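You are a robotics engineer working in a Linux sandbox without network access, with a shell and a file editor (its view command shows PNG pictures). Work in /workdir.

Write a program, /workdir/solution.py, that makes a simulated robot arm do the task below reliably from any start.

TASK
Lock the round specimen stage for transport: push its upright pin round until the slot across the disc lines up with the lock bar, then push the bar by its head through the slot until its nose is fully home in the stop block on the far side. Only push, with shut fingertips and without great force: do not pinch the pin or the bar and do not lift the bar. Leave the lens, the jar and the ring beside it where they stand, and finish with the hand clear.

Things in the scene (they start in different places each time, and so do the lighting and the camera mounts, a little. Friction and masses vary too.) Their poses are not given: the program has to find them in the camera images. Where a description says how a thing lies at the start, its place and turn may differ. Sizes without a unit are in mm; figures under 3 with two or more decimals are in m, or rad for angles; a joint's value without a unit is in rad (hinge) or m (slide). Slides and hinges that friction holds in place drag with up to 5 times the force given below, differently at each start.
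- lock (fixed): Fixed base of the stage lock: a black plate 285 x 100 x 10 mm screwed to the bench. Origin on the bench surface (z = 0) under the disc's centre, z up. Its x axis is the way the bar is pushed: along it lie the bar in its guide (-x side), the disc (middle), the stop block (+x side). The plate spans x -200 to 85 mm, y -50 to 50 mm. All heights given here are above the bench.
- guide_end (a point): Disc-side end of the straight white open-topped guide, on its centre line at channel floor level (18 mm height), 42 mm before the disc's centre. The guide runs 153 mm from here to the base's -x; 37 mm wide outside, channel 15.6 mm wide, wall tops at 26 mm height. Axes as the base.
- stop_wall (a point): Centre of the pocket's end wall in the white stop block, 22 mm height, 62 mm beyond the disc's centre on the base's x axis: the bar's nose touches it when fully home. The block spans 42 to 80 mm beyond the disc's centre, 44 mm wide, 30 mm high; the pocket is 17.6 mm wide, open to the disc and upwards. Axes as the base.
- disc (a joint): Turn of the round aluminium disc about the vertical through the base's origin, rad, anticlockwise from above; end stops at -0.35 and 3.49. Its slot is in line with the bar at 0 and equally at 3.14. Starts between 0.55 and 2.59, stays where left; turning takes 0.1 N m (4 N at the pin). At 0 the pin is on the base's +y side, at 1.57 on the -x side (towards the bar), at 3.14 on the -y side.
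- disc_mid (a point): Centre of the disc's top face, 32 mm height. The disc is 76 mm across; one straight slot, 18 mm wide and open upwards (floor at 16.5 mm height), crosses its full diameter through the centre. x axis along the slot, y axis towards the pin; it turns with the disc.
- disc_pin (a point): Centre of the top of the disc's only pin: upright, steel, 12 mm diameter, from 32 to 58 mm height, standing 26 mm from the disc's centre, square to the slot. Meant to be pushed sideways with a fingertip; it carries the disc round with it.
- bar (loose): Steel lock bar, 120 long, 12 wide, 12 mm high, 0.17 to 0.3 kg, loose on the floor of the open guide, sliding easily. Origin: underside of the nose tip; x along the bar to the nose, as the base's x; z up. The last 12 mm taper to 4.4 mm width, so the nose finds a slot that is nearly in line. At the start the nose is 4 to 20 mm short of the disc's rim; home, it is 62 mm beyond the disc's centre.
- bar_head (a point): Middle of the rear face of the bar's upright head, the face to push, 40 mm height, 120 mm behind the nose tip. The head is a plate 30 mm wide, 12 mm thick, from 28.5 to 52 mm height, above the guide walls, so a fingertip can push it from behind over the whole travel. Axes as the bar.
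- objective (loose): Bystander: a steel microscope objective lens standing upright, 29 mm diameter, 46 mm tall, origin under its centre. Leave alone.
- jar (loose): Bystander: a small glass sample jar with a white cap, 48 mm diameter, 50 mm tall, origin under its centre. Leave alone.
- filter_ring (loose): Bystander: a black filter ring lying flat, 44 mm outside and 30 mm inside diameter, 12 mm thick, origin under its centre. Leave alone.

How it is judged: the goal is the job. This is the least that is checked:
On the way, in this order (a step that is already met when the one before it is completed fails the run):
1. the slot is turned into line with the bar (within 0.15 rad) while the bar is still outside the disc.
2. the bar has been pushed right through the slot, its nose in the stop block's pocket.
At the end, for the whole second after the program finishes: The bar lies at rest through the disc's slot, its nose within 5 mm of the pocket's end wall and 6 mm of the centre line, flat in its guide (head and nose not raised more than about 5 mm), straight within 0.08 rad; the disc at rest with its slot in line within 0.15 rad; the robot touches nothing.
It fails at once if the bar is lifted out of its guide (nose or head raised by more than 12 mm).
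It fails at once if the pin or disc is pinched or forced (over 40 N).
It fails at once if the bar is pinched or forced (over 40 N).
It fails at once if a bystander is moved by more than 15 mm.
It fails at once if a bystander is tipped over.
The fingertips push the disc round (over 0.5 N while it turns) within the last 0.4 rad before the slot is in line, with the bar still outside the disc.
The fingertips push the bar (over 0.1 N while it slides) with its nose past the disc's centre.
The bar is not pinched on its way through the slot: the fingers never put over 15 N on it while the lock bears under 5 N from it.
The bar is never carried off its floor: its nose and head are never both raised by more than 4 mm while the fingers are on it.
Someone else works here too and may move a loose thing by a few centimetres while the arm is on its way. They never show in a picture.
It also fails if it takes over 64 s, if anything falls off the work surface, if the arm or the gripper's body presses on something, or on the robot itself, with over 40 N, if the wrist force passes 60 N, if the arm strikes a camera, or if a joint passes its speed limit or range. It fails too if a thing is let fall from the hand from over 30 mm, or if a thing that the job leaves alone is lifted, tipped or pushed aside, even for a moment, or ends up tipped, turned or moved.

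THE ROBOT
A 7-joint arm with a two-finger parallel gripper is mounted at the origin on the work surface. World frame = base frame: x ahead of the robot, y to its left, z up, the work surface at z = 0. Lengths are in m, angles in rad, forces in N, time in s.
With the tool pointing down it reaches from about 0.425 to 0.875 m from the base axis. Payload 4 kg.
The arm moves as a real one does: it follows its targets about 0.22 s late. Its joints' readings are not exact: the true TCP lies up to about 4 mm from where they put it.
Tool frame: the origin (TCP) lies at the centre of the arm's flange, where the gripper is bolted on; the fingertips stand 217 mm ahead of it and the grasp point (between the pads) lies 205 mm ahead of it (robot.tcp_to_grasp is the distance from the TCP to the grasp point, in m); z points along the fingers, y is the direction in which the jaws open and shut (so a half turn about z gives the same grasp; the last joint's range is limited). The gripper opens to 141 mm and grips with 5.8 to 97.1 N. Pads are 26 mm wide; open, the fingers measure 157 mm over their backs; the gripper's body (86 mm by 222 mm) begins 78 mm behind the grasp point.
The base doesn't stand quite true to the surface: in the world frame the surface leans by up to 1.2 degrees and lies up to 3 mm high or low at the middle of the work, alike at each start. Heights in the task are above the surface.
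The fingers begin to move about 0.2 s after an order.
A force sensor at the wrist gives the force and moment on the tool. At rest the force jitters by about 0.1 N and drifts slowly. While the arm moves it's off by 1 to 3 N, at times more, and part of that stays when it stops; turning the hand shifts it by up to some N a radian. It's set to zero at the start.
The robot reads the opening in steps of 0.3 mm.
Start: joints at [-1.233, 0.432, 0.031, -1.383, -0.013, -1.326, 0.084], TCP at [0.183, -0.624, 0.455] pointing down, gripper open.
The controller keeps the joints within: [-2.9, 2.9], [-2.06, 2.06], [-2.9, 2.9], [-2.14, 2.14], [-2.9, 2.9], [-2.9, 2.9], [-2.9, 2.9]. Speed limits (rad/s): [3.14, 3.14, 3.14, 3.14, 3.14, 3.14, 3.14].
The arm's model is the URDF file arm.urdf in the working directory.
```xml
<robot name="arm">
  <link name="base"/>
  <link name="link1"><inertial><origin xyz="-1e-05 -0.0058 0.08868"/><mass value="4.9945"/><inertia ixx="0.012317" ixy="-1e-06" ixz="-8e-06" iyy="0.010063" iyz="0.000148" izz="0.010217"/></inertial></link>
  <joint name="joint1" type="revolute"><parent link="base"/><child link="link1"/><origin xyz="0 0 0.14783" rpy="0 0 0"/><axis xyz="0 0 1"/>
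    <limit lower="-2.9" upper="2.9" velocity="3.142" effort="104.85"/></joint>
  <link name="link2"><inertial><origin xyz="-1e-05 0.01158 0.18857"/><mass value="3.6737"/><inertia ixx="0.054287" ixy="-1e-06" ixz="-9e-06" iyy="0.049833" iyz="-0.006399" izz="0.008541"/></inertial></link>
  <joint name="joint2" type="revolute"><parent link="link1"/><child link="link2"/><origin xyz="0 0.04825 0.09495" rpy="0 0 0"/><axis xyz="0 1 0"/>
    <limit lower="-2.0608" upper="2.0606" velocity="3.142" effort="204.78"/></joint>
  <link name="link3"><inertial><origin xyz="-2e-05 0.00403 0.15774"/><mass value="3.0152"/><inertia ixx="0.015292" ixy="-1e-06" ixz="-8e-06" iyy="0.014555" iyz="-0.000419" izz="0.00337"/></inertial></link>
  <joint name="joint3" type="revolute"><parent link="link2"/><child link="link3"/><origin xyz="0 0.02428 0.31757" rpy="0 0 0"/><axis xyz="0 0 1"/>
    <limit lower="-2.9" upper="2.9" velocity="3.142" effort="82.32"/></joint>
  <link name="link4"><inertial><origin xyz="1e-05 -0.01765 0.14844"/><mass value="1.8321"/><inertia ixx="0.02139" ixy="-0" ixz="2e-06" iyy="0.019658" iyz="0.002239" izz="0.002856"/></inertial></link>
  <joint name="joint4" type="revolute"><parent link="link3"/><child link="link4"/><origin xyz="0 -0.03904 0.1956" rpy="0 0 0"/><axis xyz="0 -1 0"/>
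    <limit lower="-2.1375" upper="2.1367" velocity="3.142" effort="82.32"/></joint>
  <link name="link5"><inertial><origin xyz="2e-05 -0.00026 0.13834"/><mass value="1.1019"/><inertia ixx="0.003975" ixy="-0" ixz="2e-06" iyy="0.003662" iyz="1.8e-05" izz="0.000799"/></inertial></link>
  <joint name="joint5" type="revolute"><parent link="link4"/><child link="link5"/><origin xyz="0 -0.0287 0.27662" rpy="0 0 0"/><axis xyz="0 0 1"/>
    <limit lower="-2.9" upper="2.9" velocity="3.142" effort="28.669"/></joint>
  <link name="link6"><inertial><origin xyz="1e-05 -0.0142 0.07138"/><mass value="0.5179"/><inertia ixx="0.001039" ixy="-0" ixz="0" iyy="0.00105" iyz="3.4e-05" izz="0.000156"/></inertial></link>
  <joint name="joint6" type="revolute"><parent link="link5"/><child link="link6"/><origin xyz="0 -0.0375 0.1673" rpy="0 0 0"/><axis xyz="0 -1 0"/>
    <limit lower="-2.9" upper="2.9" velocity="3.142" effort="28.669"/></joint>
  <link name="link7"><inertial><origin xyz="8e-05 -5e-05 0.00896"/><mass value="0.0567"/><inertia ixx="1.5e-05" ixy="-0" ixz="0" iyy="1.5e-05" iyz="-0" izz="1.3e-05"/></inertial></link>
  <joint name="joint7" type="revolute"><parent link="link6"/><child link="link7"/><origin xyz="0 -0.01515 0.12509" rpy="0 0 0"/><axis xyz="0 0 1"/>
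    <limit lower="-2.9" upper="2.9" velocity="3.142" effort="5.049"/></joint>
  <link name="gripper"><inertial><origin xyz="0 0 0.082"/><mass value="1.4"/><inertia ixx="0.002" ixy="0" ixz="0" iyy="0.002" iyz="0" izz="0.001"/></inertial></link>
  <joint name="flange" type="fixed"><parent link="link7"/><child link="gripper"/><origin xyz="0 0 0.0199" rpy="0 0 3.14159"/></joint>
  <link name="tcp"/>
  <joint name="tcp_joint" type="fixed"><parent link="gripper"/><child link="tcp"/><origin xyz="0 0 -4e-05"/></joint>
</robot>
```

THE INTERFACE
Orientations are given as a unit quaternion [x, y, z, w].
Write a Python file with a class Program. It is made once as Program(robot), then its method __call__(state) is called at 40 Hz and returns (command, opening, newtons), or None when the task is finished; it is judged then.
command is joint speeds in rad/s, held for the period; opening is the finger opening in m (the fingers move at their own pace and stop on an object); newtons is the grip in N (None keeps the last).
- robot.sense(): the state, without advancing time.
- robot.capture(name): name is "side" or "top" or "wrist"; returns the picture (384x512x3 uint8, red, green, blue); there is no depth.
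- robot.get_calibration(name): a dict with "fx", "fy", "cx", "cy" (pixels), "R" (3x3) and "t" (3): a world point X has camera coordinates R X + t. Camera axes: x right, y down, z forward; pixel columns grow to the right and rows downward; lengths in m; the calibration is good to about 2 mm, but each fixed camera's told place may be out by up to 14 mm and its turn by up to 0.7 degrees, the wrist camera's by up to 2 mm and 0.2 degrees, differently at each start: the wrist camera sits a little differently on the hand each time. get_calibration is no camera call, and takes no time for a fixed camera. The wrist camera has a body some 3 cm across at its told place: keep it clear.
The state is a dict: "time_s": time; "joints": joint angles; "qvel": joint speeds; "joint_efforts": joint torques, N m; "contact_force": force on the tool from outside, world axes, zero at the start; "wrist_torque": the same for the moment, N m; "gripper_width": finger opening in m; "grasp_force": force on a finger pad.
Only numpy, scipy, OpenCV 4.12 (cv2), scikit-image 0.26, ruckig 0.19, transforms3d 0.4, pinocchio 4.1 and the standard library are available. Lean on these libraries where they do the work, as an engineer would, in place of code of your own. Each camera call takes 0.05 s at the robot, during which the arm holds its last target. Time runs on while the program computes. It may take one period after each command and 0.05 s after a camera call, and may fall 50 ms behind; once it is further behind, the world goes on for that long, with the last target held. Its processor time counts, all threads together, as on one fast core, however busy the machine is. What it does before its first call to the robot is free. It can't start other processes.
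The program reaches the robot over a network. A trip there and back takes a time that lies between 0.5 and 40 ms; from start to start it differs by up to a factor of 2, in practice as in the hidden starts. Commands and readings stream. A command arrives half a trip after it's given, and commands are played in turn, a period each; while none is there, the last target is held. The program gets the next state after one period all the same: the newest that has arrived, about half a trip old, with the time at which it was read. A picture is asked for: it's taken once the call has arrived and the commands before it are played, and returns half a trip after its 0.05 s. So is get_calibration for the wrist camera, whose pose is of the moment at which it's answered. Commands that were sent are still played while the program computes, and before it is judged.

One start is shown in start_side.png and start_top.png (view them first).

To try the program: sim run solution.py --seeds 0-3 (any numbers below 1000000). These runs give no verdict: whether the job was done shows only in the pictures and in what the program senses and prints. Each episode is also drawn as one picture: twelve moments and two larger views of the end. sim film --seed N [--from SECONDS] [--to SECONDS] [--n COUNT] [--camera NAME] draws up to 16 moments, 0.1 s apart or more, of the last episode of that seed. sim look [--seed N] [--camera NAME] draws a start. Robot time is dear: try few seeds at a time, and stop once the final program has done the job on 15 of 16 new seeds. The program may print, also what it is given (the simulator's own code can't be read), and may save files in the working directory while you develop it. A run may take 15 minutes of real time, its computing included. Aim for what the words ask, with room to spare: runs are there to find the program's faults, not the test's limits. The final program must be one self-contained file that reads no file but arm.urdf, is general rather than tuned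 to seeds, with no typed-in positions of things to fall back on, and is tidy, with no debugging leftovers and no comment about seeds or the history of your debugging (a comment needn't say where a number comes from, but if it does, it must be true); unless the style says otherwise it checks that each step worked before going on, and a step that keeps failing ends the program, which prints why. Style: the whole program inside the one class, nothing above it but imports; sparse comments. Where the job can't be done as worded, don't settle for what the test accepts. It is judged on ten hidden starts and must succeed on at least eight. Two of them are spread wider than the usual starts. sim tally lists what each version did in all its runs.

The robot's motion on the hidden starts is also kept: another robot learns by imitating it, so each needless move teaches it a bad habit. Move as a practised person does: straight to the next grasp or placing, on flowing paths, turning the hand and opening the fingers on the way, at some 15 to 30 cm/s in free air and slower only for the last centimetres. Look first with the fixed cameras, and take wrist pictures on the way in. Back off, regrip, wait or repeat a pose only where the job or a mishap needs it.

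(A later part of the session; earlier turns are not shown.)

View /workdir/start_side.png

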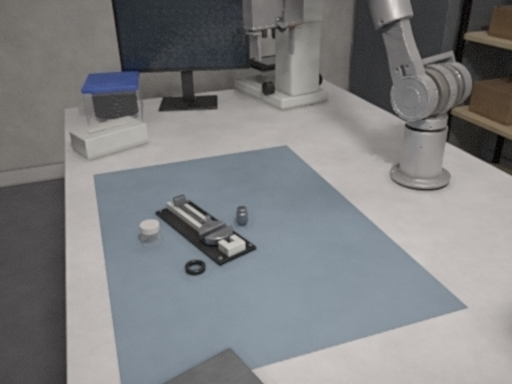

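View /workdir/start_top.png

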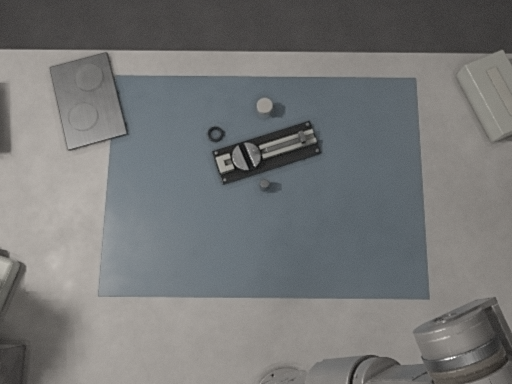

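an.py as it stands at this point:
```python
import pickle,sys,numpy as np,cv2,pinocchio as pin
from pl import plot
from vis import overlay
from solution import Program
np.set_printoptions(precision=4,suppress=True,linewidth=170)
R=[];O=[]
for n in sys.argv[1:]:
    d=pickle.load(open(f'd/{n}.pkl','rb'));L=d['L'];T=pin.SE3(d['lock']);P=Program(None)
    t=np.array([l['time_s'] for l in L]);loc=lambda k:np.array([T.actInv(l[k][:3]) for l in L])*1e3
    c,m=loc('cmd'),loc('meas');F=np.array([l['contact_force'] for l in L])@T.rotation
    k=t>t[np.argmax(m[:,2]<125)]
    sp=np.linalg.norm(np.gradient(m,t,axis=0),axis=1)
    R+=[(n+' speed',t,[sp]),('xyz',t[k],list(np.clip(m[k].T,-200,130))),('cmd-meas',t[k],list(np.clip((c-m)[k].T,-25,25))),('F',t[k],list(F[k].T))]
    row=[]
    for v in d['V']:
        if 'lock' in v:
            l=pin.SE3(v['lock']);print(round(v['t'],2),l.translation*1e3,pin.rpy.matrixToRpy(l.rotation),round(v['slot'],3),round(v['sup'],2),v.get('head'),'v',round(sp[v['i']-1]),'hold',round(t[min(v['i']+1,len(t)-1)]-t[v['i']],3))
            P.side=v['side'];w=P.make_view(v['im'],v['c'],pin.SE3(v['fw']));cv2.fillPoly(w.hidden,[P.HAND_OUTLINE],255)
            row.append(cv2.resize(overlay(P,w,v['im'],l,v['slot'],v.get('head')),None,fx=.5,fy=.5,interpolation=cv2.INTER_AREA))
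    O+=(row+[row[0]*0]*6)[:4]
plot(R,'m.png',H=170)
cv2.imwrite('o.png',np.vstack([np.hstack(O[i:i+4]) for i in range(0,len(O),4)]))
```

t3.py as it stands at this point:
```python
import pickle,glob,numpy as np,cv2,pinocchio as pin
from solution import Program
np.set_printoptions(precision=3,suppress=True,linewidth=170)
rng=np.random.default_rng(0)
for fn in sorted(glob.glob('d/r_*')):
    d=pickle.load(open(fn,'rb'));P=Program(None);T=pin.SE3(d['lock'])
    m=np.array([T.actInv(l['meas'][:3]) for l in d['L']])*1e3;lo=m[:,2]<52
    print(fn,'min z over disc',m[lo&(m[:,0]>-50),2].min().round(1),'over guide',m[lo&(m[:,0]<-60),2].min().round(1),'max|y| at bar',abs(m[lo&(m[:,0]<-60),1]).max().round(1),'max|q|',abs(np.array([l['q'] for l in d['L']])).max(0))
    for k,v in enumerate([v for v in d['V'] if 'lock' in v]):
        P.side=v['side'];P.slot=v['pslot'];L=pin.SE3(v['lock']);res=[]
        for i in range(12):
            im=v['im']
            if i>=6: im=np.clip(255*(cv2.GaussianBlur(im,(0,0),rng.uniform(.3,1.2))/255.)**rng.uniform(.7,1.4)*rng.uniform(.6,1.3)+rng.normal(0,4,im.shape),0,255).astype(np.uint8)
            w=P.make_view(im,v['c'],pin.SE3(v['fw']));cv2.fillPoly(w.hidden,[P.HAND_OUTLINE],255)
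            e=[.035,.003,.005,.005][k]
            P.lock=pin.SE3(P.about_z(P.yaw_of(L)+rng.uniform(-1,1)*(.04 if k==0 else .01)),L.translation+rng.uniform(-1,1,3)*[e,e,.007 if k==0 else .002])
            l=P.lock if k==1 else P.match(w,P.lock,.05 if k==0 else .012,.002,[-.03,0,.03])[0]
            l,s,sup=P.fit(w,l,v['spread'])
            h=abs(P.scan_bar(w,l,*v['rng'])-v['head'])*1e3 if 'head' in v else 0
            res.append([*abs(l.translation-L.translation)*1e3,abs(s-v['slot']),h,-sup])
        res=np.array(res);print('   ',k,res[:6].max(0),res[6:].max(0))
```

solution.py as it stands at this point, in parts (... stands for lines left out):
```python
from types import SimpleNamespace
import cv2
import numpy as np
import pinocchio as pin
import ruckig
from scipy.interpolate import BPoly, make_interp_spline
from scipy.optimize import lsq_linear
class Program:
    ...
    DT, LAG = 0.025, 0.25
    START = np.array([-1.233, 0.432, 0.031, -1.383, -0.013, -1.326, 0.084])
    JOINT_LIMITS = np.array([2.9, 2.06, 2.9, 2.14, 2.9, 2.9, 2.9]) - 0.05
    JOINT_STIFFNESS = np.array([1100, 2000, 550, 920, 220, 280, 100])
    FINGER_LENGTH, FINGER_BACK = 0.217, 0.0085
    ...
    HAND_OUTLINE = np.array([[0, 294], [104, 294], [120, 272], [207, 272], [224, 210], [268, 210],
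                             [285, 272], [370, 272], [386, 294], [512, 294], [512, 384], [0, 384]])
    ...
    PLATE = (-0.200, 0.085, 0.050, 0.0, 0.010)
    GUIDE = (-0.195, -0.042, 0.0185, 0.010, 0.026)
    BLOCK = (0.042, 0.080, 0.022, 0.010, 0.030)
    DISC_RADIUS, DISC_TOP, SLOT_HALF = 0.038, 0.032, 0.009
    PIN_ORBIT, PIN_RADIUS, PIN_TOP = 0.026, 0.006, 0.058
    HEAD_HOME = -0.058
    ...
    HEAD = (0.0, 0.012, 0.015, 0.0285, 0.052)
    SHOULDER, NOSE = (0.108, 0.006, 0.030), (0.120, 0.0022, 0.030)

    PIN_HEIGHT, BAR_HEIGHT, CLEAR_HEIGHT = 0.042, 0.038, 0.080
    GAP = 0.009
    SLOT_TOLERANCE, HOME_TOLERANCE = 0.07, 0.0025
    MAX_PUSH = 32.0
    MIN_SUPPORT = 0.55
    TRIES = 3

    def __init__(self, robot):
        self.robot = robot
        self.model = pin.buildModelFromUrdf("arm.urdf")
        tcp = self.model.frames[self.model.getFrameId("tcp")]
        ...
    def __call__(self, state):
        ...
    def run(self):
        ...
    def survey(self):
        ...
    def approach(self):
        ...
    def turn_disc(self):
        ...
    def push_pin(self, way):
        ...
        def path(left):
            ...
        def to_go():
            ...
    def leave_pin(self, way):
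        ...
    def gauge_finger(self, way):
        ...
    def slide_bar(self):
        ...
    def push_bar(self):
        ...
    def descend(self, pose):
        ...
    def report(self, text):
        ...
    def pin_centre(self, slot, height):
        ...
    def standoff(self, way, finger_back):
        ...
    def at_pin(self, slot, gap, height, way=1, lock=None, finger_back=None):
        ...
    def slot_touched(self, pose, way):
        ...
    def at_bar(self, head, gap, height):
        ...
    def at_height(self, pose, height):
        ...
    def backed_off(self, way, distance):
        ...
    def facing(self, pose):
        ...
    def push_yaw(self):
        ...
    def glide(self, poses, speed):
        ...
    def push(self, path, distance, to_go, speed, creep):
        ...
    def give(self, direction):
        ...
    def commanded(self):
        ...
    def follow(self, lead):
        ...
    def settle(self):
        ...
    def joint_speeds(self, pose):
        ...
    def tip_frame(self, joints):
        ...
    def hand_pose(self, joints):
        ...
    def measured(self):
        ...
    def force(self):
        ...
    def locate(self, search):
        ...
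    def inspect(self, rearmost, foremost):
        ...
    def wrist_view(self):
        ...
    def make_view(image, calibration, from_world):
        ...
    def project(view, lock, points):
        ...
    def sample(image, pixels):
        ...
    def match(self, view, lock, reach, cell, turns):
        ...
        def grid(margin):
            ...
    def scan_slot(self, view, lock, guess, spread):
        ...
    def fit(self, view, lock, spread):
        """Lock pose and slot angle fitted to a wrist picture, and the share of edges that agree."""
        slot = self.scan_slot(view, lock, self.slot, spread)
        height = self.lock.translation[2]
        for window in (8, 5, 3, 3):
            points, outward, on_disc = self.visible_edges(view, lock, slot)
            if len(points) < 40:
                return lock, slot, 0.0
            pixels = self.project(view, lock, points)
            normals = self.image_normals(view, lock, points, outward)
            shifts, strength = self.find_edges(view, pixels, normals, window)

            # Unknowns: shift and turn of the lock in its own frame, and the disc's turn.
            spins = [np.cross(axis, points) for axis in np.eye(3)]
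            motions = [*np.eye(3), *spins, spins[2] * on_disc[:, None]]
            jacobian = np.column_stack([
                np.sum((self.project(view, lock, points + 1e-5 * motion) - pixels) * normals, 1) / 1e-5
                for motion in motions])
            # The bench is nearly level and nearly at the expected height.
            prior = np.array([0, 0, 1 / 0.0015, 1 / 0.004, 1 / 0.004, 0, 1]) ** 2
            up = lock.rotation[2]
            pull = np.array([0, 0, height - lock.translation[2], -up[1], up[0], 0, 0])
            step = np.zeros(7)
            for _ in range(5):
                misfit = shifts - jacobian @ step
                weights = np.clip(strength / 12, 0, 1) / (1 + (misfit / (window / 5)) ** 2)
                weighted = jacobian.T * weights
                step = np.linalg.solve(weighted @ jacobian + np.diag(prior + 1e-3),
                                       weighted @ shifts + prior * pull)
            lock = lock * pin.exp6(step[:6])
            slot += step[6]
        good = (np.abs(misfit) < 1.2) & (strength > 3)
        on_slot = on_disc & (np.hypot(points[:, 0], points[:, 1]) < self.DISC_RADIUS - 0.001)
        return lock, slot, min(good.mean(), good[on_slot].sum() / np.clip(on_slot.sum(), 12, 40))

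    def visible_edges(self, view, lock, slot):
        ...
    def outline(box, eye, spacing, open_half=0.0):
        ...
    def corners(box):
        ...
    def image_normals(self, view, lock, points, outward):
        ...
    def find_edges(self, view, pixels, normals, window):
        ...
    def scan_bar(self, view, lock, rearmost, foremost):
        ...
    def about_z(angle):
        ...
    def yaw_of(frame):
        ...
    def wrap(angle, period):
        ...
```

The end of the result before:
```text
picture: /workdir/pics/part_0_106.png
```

```bash
cd /workdir; cat solution.py wrap.txt > dbg.py; sim run dbg.py --seeds 106 | tee out.txt; sed -i 's/fx=.5,fy=.5/fx=1,fy=1/; s/O\[i:i+4\]) for i in range(0,len(O),4)/O[i:i+2]) for i in range(0,len(O),2)/' an.py; python an.py $(grep -o 'r_[0-9_-]*$' out.txt)
```

View /workdir/o.png

```text
seed 106: ran (15.57 s, 0.07 s of it while the program computed)
  peaks (forces smoothed over 0.04 s; joint_speed as a share of its limit): {'wrist_N': 12.17, 'joint_speed': 0.38}
  printed:
      0.0 s  lock at (0.490, -0.102), slot +1.20 rad, match 0.72
      5.3 s  slot +0.224 rad, finger bears at 8.6 mm
      6.7 s  the lock is unclear in the wrist picture (support 0.53)
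      8.6 s  slot +0.020 rad, bar head at -162.6 mm
     13.8 s  slot +0.009 rad, bar -0.6 mm from home
     13.8 s  locked
    r_490_-96
seed 106 drawn, picture: /workdir/pics/film_24_106.png
1 run
2.81 [491.9417 -95.3249  -0.3816] [-0.0054  0.0061  1.5395] 1.202 0.99 None v 252 hold 0.108
5.27 [490.9316 -96.7415   0.986 ] [-0.006   0.0061  1.5344] 0.224 0.78 None v 33 hold 0.1
6.59 [490.7252 -96.1839   0.391 ] [-0.0071  0.0068  1.5328] 0.014 0.52 None v 195 hold 0.1
8.49 [491.1781 -96.2269   0.2417] [-0.0054  0.0043  1.5321] 0.02 0.91 -0.16259999999999822 v 13 hold 0.1
13.69 [490.8961 -96.234   -0.0318] [-0.0062  0.0059  1.5321] 0.009 0.83 -0.05739999999999407 v 121 hold 0.1
```

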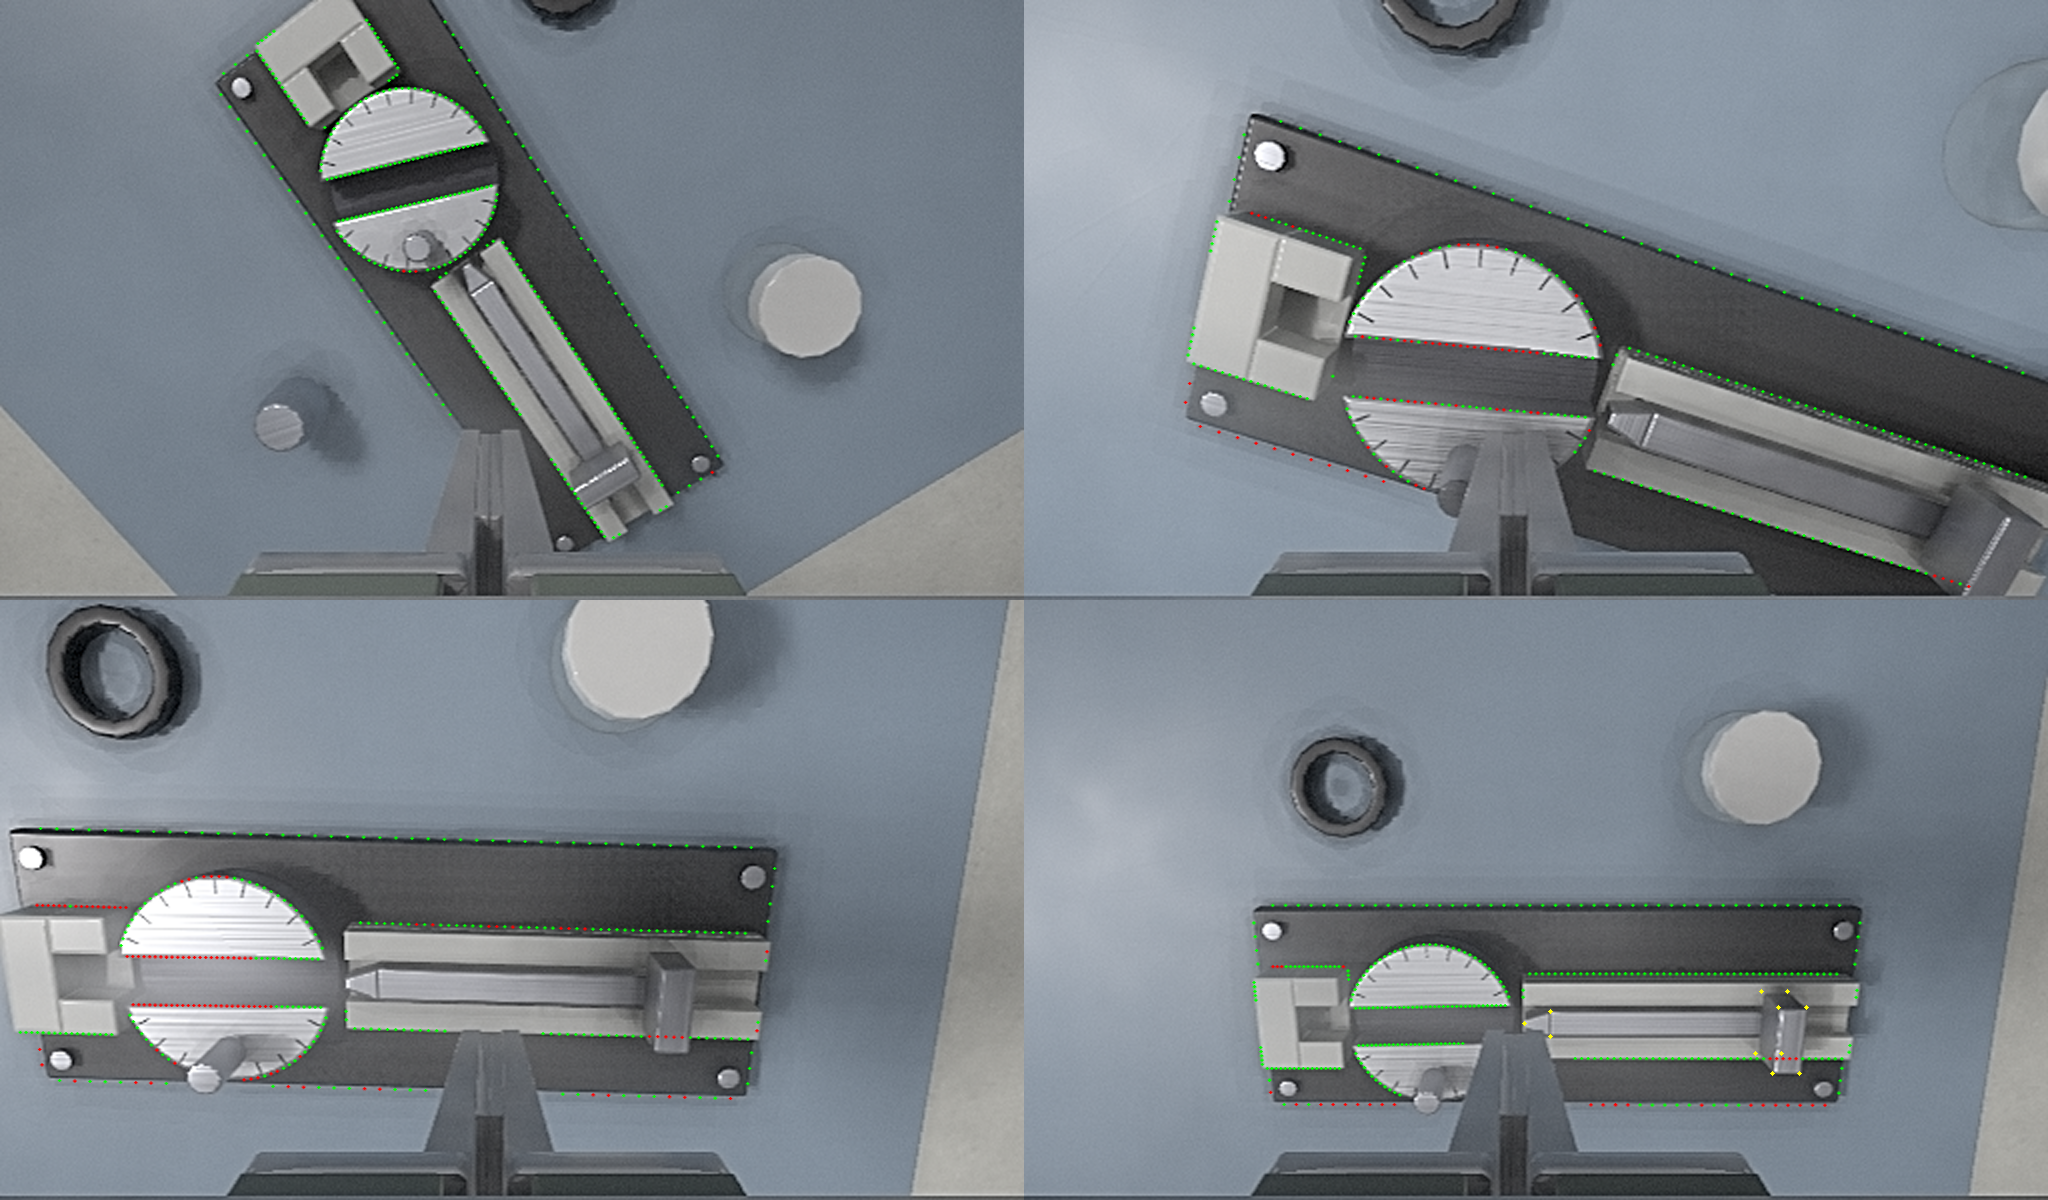

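```bash
cd /workdir; sed -i 's/good = (np.abs(misfit) < 1.2)/good = (np.abs(misfit) < 2.0)/; s/MIN_SUPPORT = 0.55/MIN_SUPPORT = 0.65/' solution.py
cat > t4.py <<'E'
import pickle,glob,numpy as np,cv2,pinocchio as pin
from solution import Program
np.set_printoptions(precision=2,suppress=True,linewidth=170)
rng=np.random.default_rng(0);G=[];B=[]
for fn in sorted(glob.glob('d/r_*')):
    d=pickle.load(open(fn,'rb'));P=Program(None)
    for v in [v for v in d['V'] if 'lock' in v]:
        P.side=v['side'];L=P.lock=pin.SE3(v['lock']);P.slot=v['pslot']
        w=P.make_view(v['im'],v['c'],pin.SE3(v['fw']));cv2.fillPoly(w.hidden,[P.HAND_OUTLINE],255)
        G.append(P.fit(w,pin.SE3(v['init']),v['spread'])[2])
        for i in range(14):
            P.slot=v['pslot']+(rng.uniform(.5,2.6) if i<3 else 0)
            l,s,sup=P.fit(w,L*pin.SE3(np.eye(3),np.r_[rng.uniform(-.03,.03,2)*(i>=3),0]),.25 if i<3 else v['spread'])
            e=np.linalg.norm((l.translation-L.translation)[:2]);a=abs(P.wrap(s-v['slot'],np.pi))
            if e>.004 or a>.1:B.append((sup,e*1e3,a))
print('right fits, lowest',np.sort(G)[:8],len(G));B=np.array(B);print('wrong fits, highest',len(B));print(B[np.argsort(-B[:,0])[:8]])
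E
python t4.py
```

```text
right fits, lowest [0.84 0.87 0.91 0.91 0.91 0.92 0.92 0.93] 44
wrong fits, highest 584
[[0.88 0.88 0.22]
 [0.88 0.19 0.21]
 [0.87 0.01 0.21]
 [0.87 0.1  0.39]
 [0.87 4.1  0.05]
 [0.86 0.23 0.2 ]
 [0.86 0.05 1.52]
 [0.85 0.03 0.37]]
```

```bash
cd /workdir; python - <<'E'
s=open('solution.py').read()
x='''        return lock, slot, min(good.mean(), good[on_slot].sum() / np.clip(on_slot.sum(), 12, 40))'''
assert x in s
s=s.replace(x,'''        crisp = good & on_slot & (strength > 12)
        return lock, slot, min(good.mean(), crisp.sum() / np.clip(on_slot.sum(), 12, 50))''')
open('solution.py','w').write(s)
E
python t4.py; sed -i 's/e=\[.035,.003,.005,.005\]\[k\]/e=[.035,.003,.005][min(k,2)]/' t3.py; python t3.py | grep -v pkl | tr -d '[]' | awk '{if($7>a||a=="")a=$7; print $13}' | sort -n | tail -5
```

```text
right fits, lowest [0.84 0.87 0.91 0.91 0.91 0.92 0.92 0.93] 44
wrong fits, highest 584
[[ 0.87  4.1   0.05]
 [ 0.83  5.02  0.  ]
 [ 0.83  4.48  0.  ]
 [ 0.82  6.14  0.01]
 [ 0.82  7.14  0.  ]
 [ 0.77 11.11  0.  ]
 [ 0.77  9.2   0.  ]
 [ 0.76  8.91  0.01]]
-0.853
-0.841
-0.812
-0.794
-0.697
```

```bash
cd /workdir; sed -i 's/MIN_SUPPORT = 0.65/MIN_SUPPORT = 0.7/' solution.py; sim run solution.py --seeds 200-207 | tee f2.txt | grep -v drawn
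```

```text
seed 200: ran (13.4 s, 0.17 s of it while the program computed)
  peaks (forces smoothed over 0.04 s; joint_speed as a share of its limit): {'wrist_N': 15.27, 'joint_speed': 0.36}
  printed:
      0.0 s  lock at (0.657, 0.105), slot +0.69 rad, match 0.69
      6.0 s  slot +0.179 rad, finger bears at 9.1 mm
      7.4 s  slot -0.029 rad, bar head at -167.8 mm
     11.7 s  slot -0.023 rad, bar -1.0 mm from home
     11.7 s  locked
seed 201: ran (13.27 s, 0.11 s of it while the program computed)
  peaks (forces smoothed over 0.04 s; joint_speed as a share of its limit): {'wrist_N': 14.2, 'joint_speed': 0.39}
  printed:
      0.0 s  lock at (0.589, 0.048), slot -0.78 rad, match 0.70
      5.8 s  slot -0.272 rad, finger bears at 8.5 mm
      7.4 s  slot +0.023 rad, bar head at -167.8 mm
     11.6 s  slot +0.022 rad, bar -1.0 mm from home
     11.6 s  locked
seed 202: ran (13.61 s, 0.17 s of it while the program computed)
  peaks (forces smoothed over 0.04 s; joint_speed as a share of its limit): {'wrist_N': 19.5, 'joint_speed': 0.42}
  printed:
      0.0 s  lock at (0.546, -0.048), slot +1.02 rad, match 0.69
      5.6 s  slot +0.326 rad, finger bears at 9.0 mm
      7.7 s  slot +0.029 rad, bar head at -173.4 mm
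     11.9 s  slot +0.025 rad, bar -1.8 mm from home
     11.9 s  locked
seed 203: ran (13.56 s, 0.17 s of it while the program computed)
  peaks (forces smoothed over 0.04 s; joint_speed as a share of its limit): {'wrist_N': 12.09, 'joint_speed': 0.33}
  printed:
      0.0 s  lock at (0.628, 0.021), slot -1.14 rad, match 0.69
      6.0 s  slot -0.195 rad, finger bears at 8.5 mm
      7.5 s  slot +0.028 rad, bar head at -173.0 mm
     11.8 s  slot +0.028 rad, bar -1.0 mm from home
     11.8 s  locked
seed 204: ran (13.53 s, 0.07 s of it while the program computed)
  peaks (forces smoothed over 0.04 s; joint_speed as a share of its limit): {'wrist_N': 13.92, 'joint_speed': 0.37}
  printed:
      0.0 s  lock at (0.621, 0.095), slot -0.61 rad, match 0.64
      5.8 s  slot -0.235 rad, finger bears at 9.2 mm
      7.5 s  slot +0.003 rad, bar head at -179.0 mm
     11.8 s  slot -0.000 rad, bar -1.0 mm from home
     11.8 s  locked
seed 205: ran (14.12 s, 0.08 s of it while the program computed)
  peaks (forces smoothed over 0.04 s; joint_speed as a share of its limit): {'wrist_N': 17.57, 'joint_speed': 0.46}
  printed:
      0.0 s  lock at (0.539, 0.100), slot +1.34 rad, match 0.66
      6.2 s  slot +0.244 rad, finger bears at 9.3 mm
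      8.1 s  slot -0.010 rad, bar head at -172.2 mm
     12.4 s  slot -0.009 rad, bar -0.6 mm from home
     12.4 s  locked
seed 206: ran (13.41 s, 0.08 s of it while the program computed)
  peaks (forces smoothed over 0.04 s; joint_speed as a share of its limit): {'wrist_N': 15.27, 'joint_speed': 0.37}
  printed:
      0.0 s  lock at (0.519, 0.044), slot -1.32 rad, match 0.71
      5.9 s  slot -0.217 rad, finger bears at 8.3 mm
      7.3 s  slot +0.025 rad, bar head at -164.2 mm
     11.7 s  slot +0.025 rad, bar -1.0 mm from home
     11.7 s  locked
seed 207: ran (13.26 s, 0.14 s of it while the program computed)
  peaks (forces smoothed over 0.04 s; joint_speed as a share of its limit): {'wrist_N': 16.82, 'joint_speed': 0.37}
  printed:
      0.0 s  lock at (0.518, 0.084), slot -1.23 rad, match 0.66
      6.1 s  slot -0.190 rad, finger bears at 9.4 mm
      7.5 s  slot +0.002 rad, bar head at -165.8 mm
     11.5 s  slot +0.003 rad, bar -0.6 mm from home
     11.5 s  locked
8 run
```

```bash
cd /workdir; sim run solution.py --seeds 208-215 | tee f3.txt | grep -v drawn; python - <<'E'
import re,cv2,numpy as np
fs=re.findall(r'picture: (\S+)',open('f2.txt').read()+open('f3.txt').read())
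ims=[cv2.imread(f) for f in fs]
cv2.imwrite('m.png',np.vstack([np.hstack([i[675:1025,30:530] for i in ims[r*4:r*4+4]]) for r in range(4)]))
cv2.imwrite('o.png',np.vstack([np.hstack([np.hstack([i[60:200,40:240],i[510:650,940:1140]]) for i in ims[r*4:r*4+4]]) for r in range(4)]))
E
sim tally
```

View /workdir/m.png

View /workdir/o.png

```text
seed 208: ran (13.4 s, 0.15 s of it while the program computed)
  peaks (forces smoothed over 0.04 s; joint_speed as a share of its limit): {'wrist_N': 7.07, 'joint_speed': 0.44}
  printed:
      0.0 s  lock at (0.644, 0.002), slot +1.10 rad, match 0.69
      5.8 s  slot +0.328 rad, finger bears at 7.7 mm
      7.6 s  slot -0.056 rad, bar head at -163.8 mm
     11.7 s  slot -0.056 rad, bar -1.0 mm from home
     11.7 s  locked
seed 209: ran (13.54 s, 0.12 s of it while the program computed)
  peaks (forces smoothed over 0.04 s; joint_speed as a share of its limit): {'wrist_N': 18.24, 'joint_speed': 0.34}
  printed:
      0.0 s  lock at (0.588, 0.136), slot +0.78 rad, match 0.61
      6.1 s  slot +0.207 rad, finger bears at 8.8 mm
      7.6 s  slot +0.024 rad, bar head at -177.0 mm
     11.8 s  slot +0.023 rad, bar -0.6 mm from home
     11.8 s  locked
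seed 210: ran (13.97 s, 0.17 s of it while the program computed)
  peaks (forces smoothed over 0.04 s; joint_speed as a share of its limit): {'wrist_N': 20.39, 'joint_speed': 0.34}
  printed:
      0.0 s  lock at (0.653, 0.012), slot -0.94 rad, match 0.55
      6.4 s  slot -0.168 rad, finger bears at 6.9 mm
      7.9 s  slot +0.052 rad, bar head at -177.8 mm
     12.2 s  slot +0.052 rad, bar -1.0 mm from home
     12.2 s  locked
seed 211: ran (13.47 s, 0.12 s of it while the program computed)
  peaks (forces smoothed over 0.04 s; joint_speed as a share of its limit): {'wrist_N': 18.59, 'joint_speed': 0.48}
  printed:
      0.0 s  lock at (0.478, 0.066), slot +0.75 rad, match 0.74
      5.6 s  slot +0.277 rad, finger bears at 8.5 mm
      7.3 s  slot +0.003 rad, bar head at -173.4 mm
     11.8 s  slot +0.000 rad, bar -0.6 mm from home
     11.8 s  locked
seed 212: ran (13.27 s, 0.08 s of it while the program computed)
  peaks (forces smoothed over 0.04 s; joint_speed as a share of its limit): {'wrist_N': 20.33, 'joint_speed': 0.42}
  printed:
      0.0 s  lock at (0.492, -0.039), slot +1.01 rad, match 0.68
      5.5 s  slot +0.258 rad, finger bears at 9.2 mm
      7.0 s  slot +0.039 rad, bar head at -177.8 mm
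     11.6 s  slot +0.036 rad, bar -1.0 mm from home
     11.6 s  locked
seed 213: ran (13.86 s, 0.16 s of it while the program computed)
  peaks (forces smoothed over 0.04 s; joint_speed as a share of its limit): {'wrist_N': 9.45, 'joint_speed': 0.42}
  printed:
      0.0 s  lock at (0.621, 0.147), slot +1.10 rad, match 0.61
      6.2 s  slot +0.326 rad, finger bears at 8.1 mm
      8.0 s  slot +0.022 rad, bar head at -173.0 mm
     12.1 s  slot +0.022 rad, bar 0.6 mm from home
     12.1 s  locked
seed 214: ran (13.84 s, 0.05 s of it while the program computed)
  peaks (forces smoothed over 0.04 s; joint_speed as a share of its limit): {'wrist_N': 12.67, 'joint_speed': 0.42}
  printed:
      0.0 s  lock at (0.506, 0.117), slot +1.49 rad, match 0.64
      6.2 s  slot +0.341 rad, finger bears at 7.7 mm
      7.9 s  slot +0.017 rad, bar head at -171.4 mm
     12.1 s  slot +0.022 rad, bar -0.6 mm from home
     12.1 s  locked
seed 215: ran (12.71 s, 0.13 s of it while the program computed)
  peaks (forces smoothed over 0.04 s; joint_speed as a share of its limit): {'wrist_N': 14.79, 'joint_speed': 0.34}
  printed:
      0.0 s  lock at (0.482, -0.027), slot -0.82 rad, match 0.71
      5.3 s  slot -0.228 rad, finger bears at 8.0 mm
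      6.8 s  slot +0.027 rad, bar head at -171.4 mm
     11.0 s  slot +0.028 rad, bar -1.4 mm from home
     11.0 s  locked
8 run
version 1, p0.py: 1 runs, on seeds 0; peak wrist force 1 N, highest fall 0 mm, largest shift of a thing to be left alone 0 mm
version 2, p1.py: 2 runs, on seeds 2-3; peak wrist force 2 N, highest fall 0 mm, largest shift of a thing to be left alone 0 mm
version 3, dbg.py: 2 runs, on seeds 2-3; peak wrist force 20 N, highest fall 0 mm, largest shift of a thing to be left alone 0 mm
version 4, dbg.py: 2 runs, on seeds 2-3; peak wrist force 23 N, highest fall 0 mm, largest shift of a thing to be left alone 0 mm
version 5, dbg.py: 6 runs, on seeds 4-9; peak wrist force 22 N, highest fall 0 mm, largest shift of a thing to be left alone 0 mm
version 6, rec.py: 1 runs, on seeds 11; peak wrist force 11 N, highest fall 0 mm, largest shift of a thing to be left alone 0 mm
version 7, rec.py: 1 runs, on seeds 11; peak wrist force 10 N, highest fall 0 mm, largest shift of a thing to be left alone 0 mm
version 8, solution.py: 8 runs, on seeds 100-107; peak wrist force 26 N, highest fall 0 mm, largest shift of a thing to be left alone 0 mm
version 9, dbg.py: 1 runs, on seeds 106; peak wrist force 12 N, highest fall 0 mm, largest shift of a thing to be left alone 0 mm
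version 10, solution.py as it stands: 16 runs, on seeds 200-215; peak wrist force 20 N, highest fall 0 mm, largest shift of a thing to be left alone 0 mm
```

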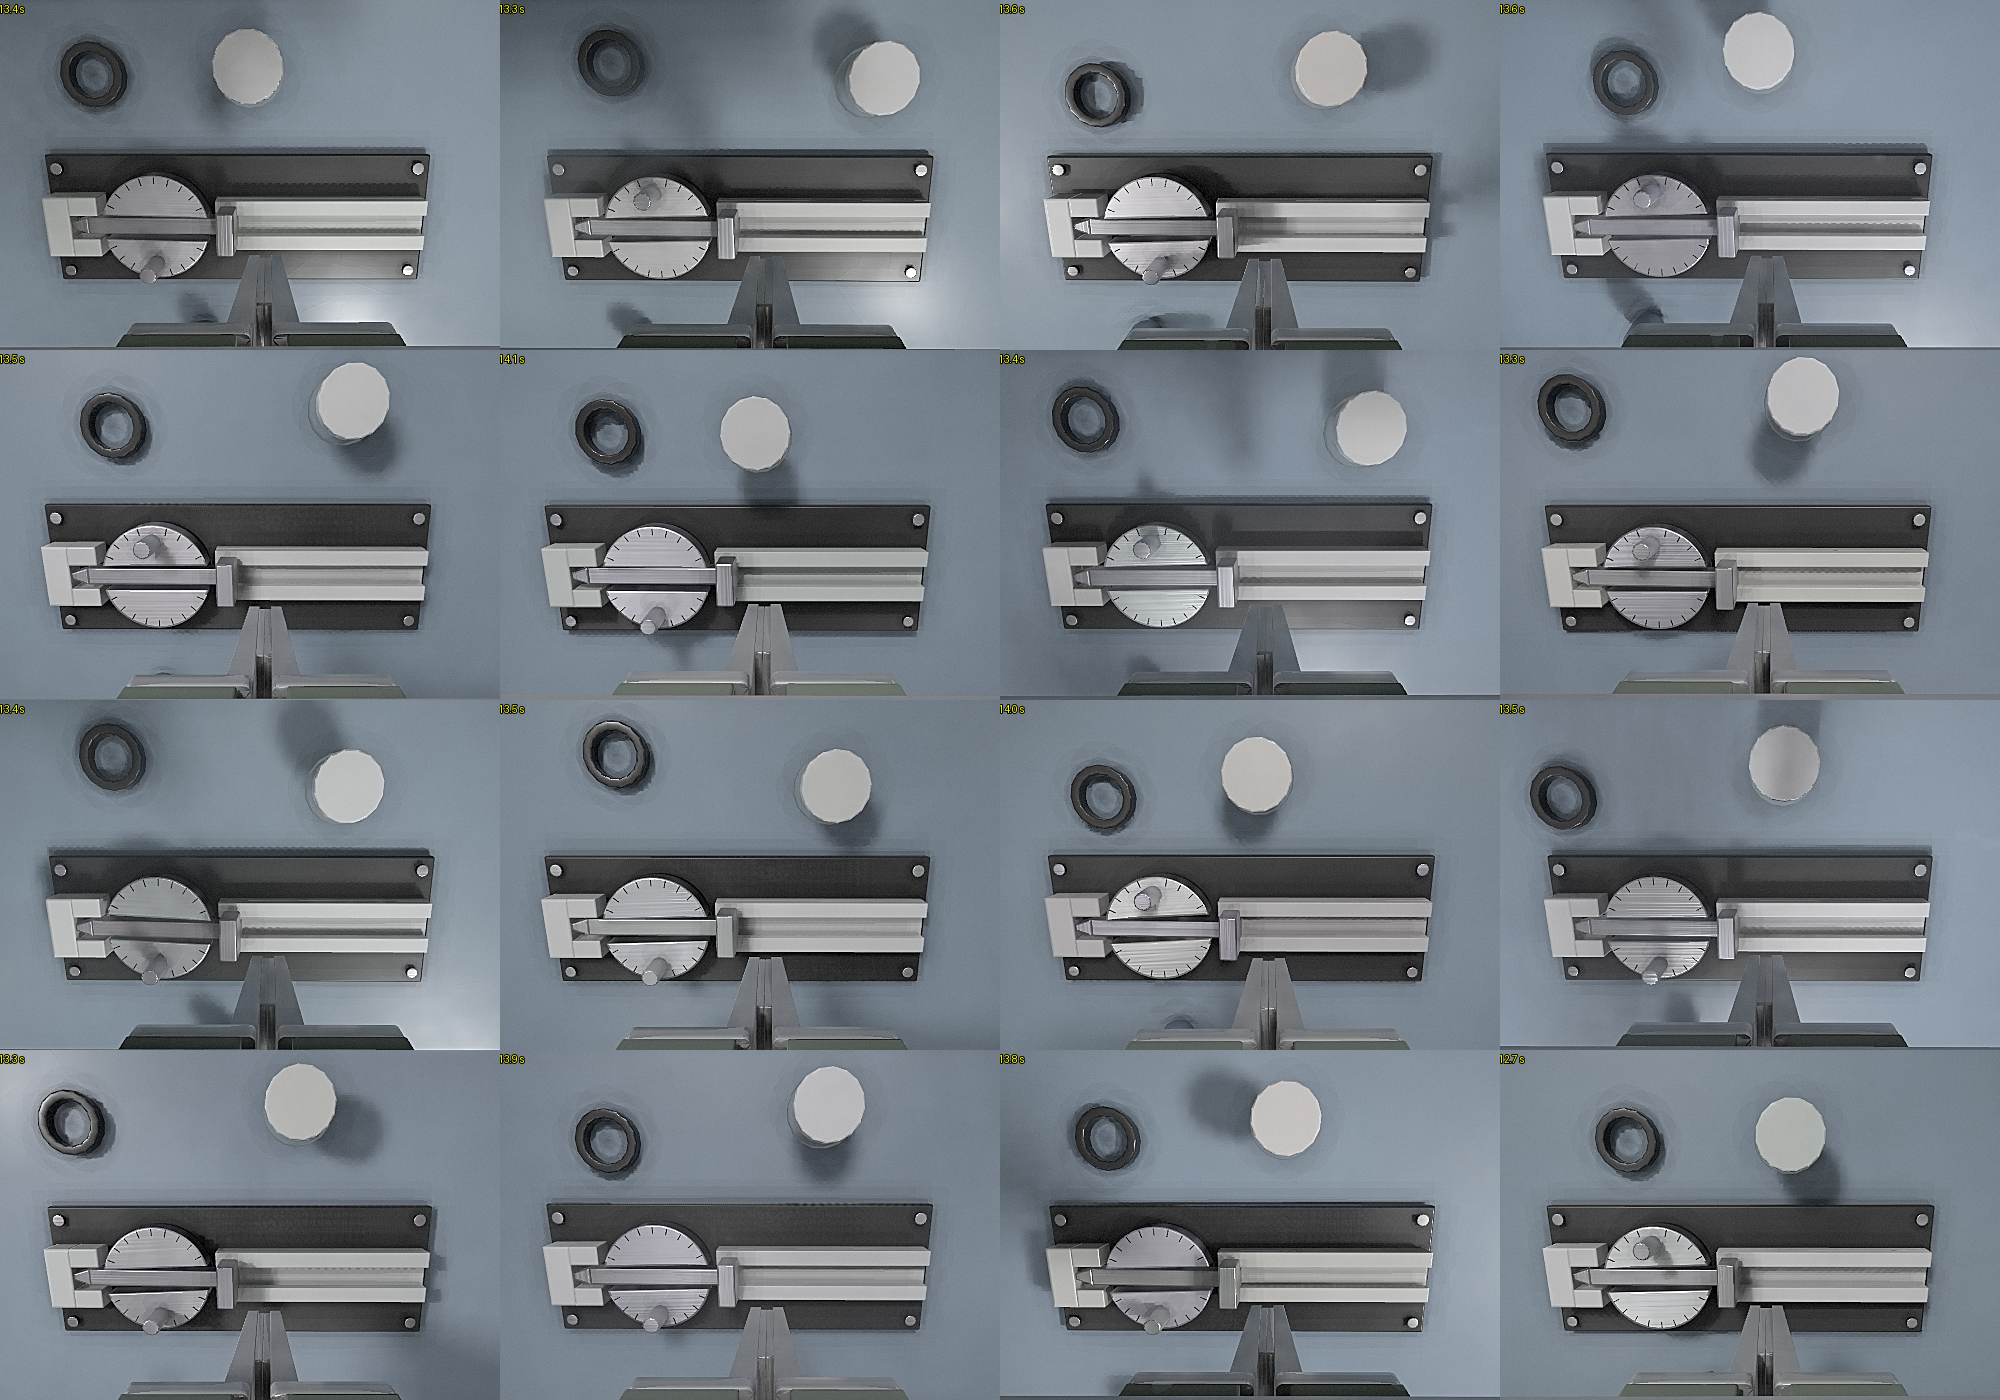

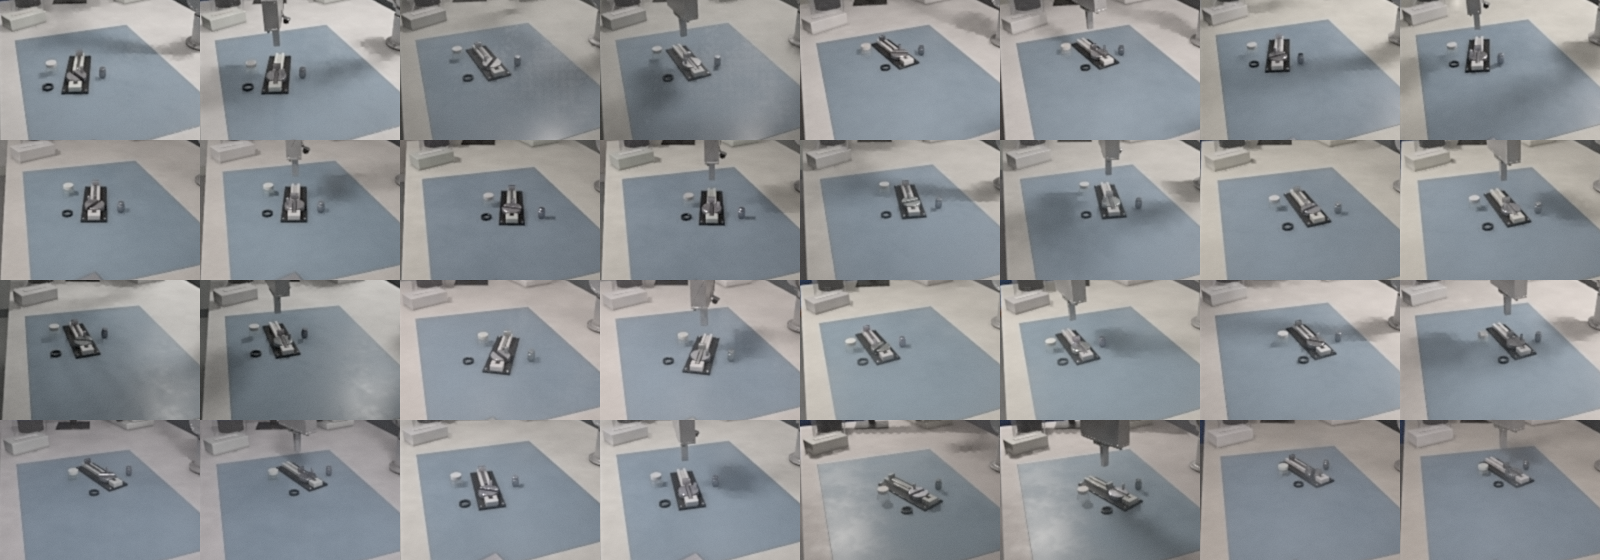

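```bash
cd /workdir; mkdir -p scratch; mv an.py dbg.py k.py mock.py p0.py p1.py pl.py rec.* t?.py vis.py wrap.txt out.txt f?.txt m.png o.png d scratch/; rm -rf __pycache__; grep -nE '^[^ ]' solution.py; grep -n '#' solution.py; grep -nE 'open\(|pickle|seed' solution.py; ls; sim tally solution.py | tail -1
```

```text
1:from types import SimpleNamespace
3:import cv2
4:import numpy as np
5:import pinocchio as pin
6:import ruckig
7:from scipy.interpolate import BPoly, make_interp_spline
8:from scipy.optimize import lsq_linear
11:class Program:
23:    # What the shut hand hides in the wrist picture, in pixels.
27:    # Lock frame; boxes are (x0, x1, half width, z0, z1).
34:    # The bar counts x from the head's rear face; its taper runs from shoulder to nose.
70:    # ---- the job
73:        # The controller's target starts at the nominal start, a little off the readings.
108:        # Either finger's back will do: keep the wrist camera on the side away from the base.
114:        # The slot angle is counted from the chosen goal, where the pin is at y = side * orbit.
121:        # With the pin on the camera's side, the hand hides the disc until later on the way in.
155:            # The disc runs on a little after the feed stops.
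161:                # A picture taken in contact shows just where the finger bears on the pin.
173:            # The pin stands in the way: rise clear of it first.
234:    # ---- hand poses at the lock
277:    # ---- motion
380:    # ---- vision
394:            # Look again from higher up, and from another side to escape glare.
411:        # The picture is taken at the start of the camera call's 0.05 s.
460:            # The floor on the variance keeps blank patches from scoring.
496:            # Unknowns: shift and turn of the lock in its own frame, and the disc's turn.
502:            # The bench is nearly level and nearly at the expected height.
536:        # From the top down: each part may hide the ones that follow.
621:    # ---- angles
arm.urdf
pics
scratch
solution.py
start_side.png
start_top.png
version 10, solution.py as it stands: 16 runs, on seeds 200-215; peak wrist force 20 N, highest fall 0 mm, largest shift of a thing to be left alone 0 mm
```

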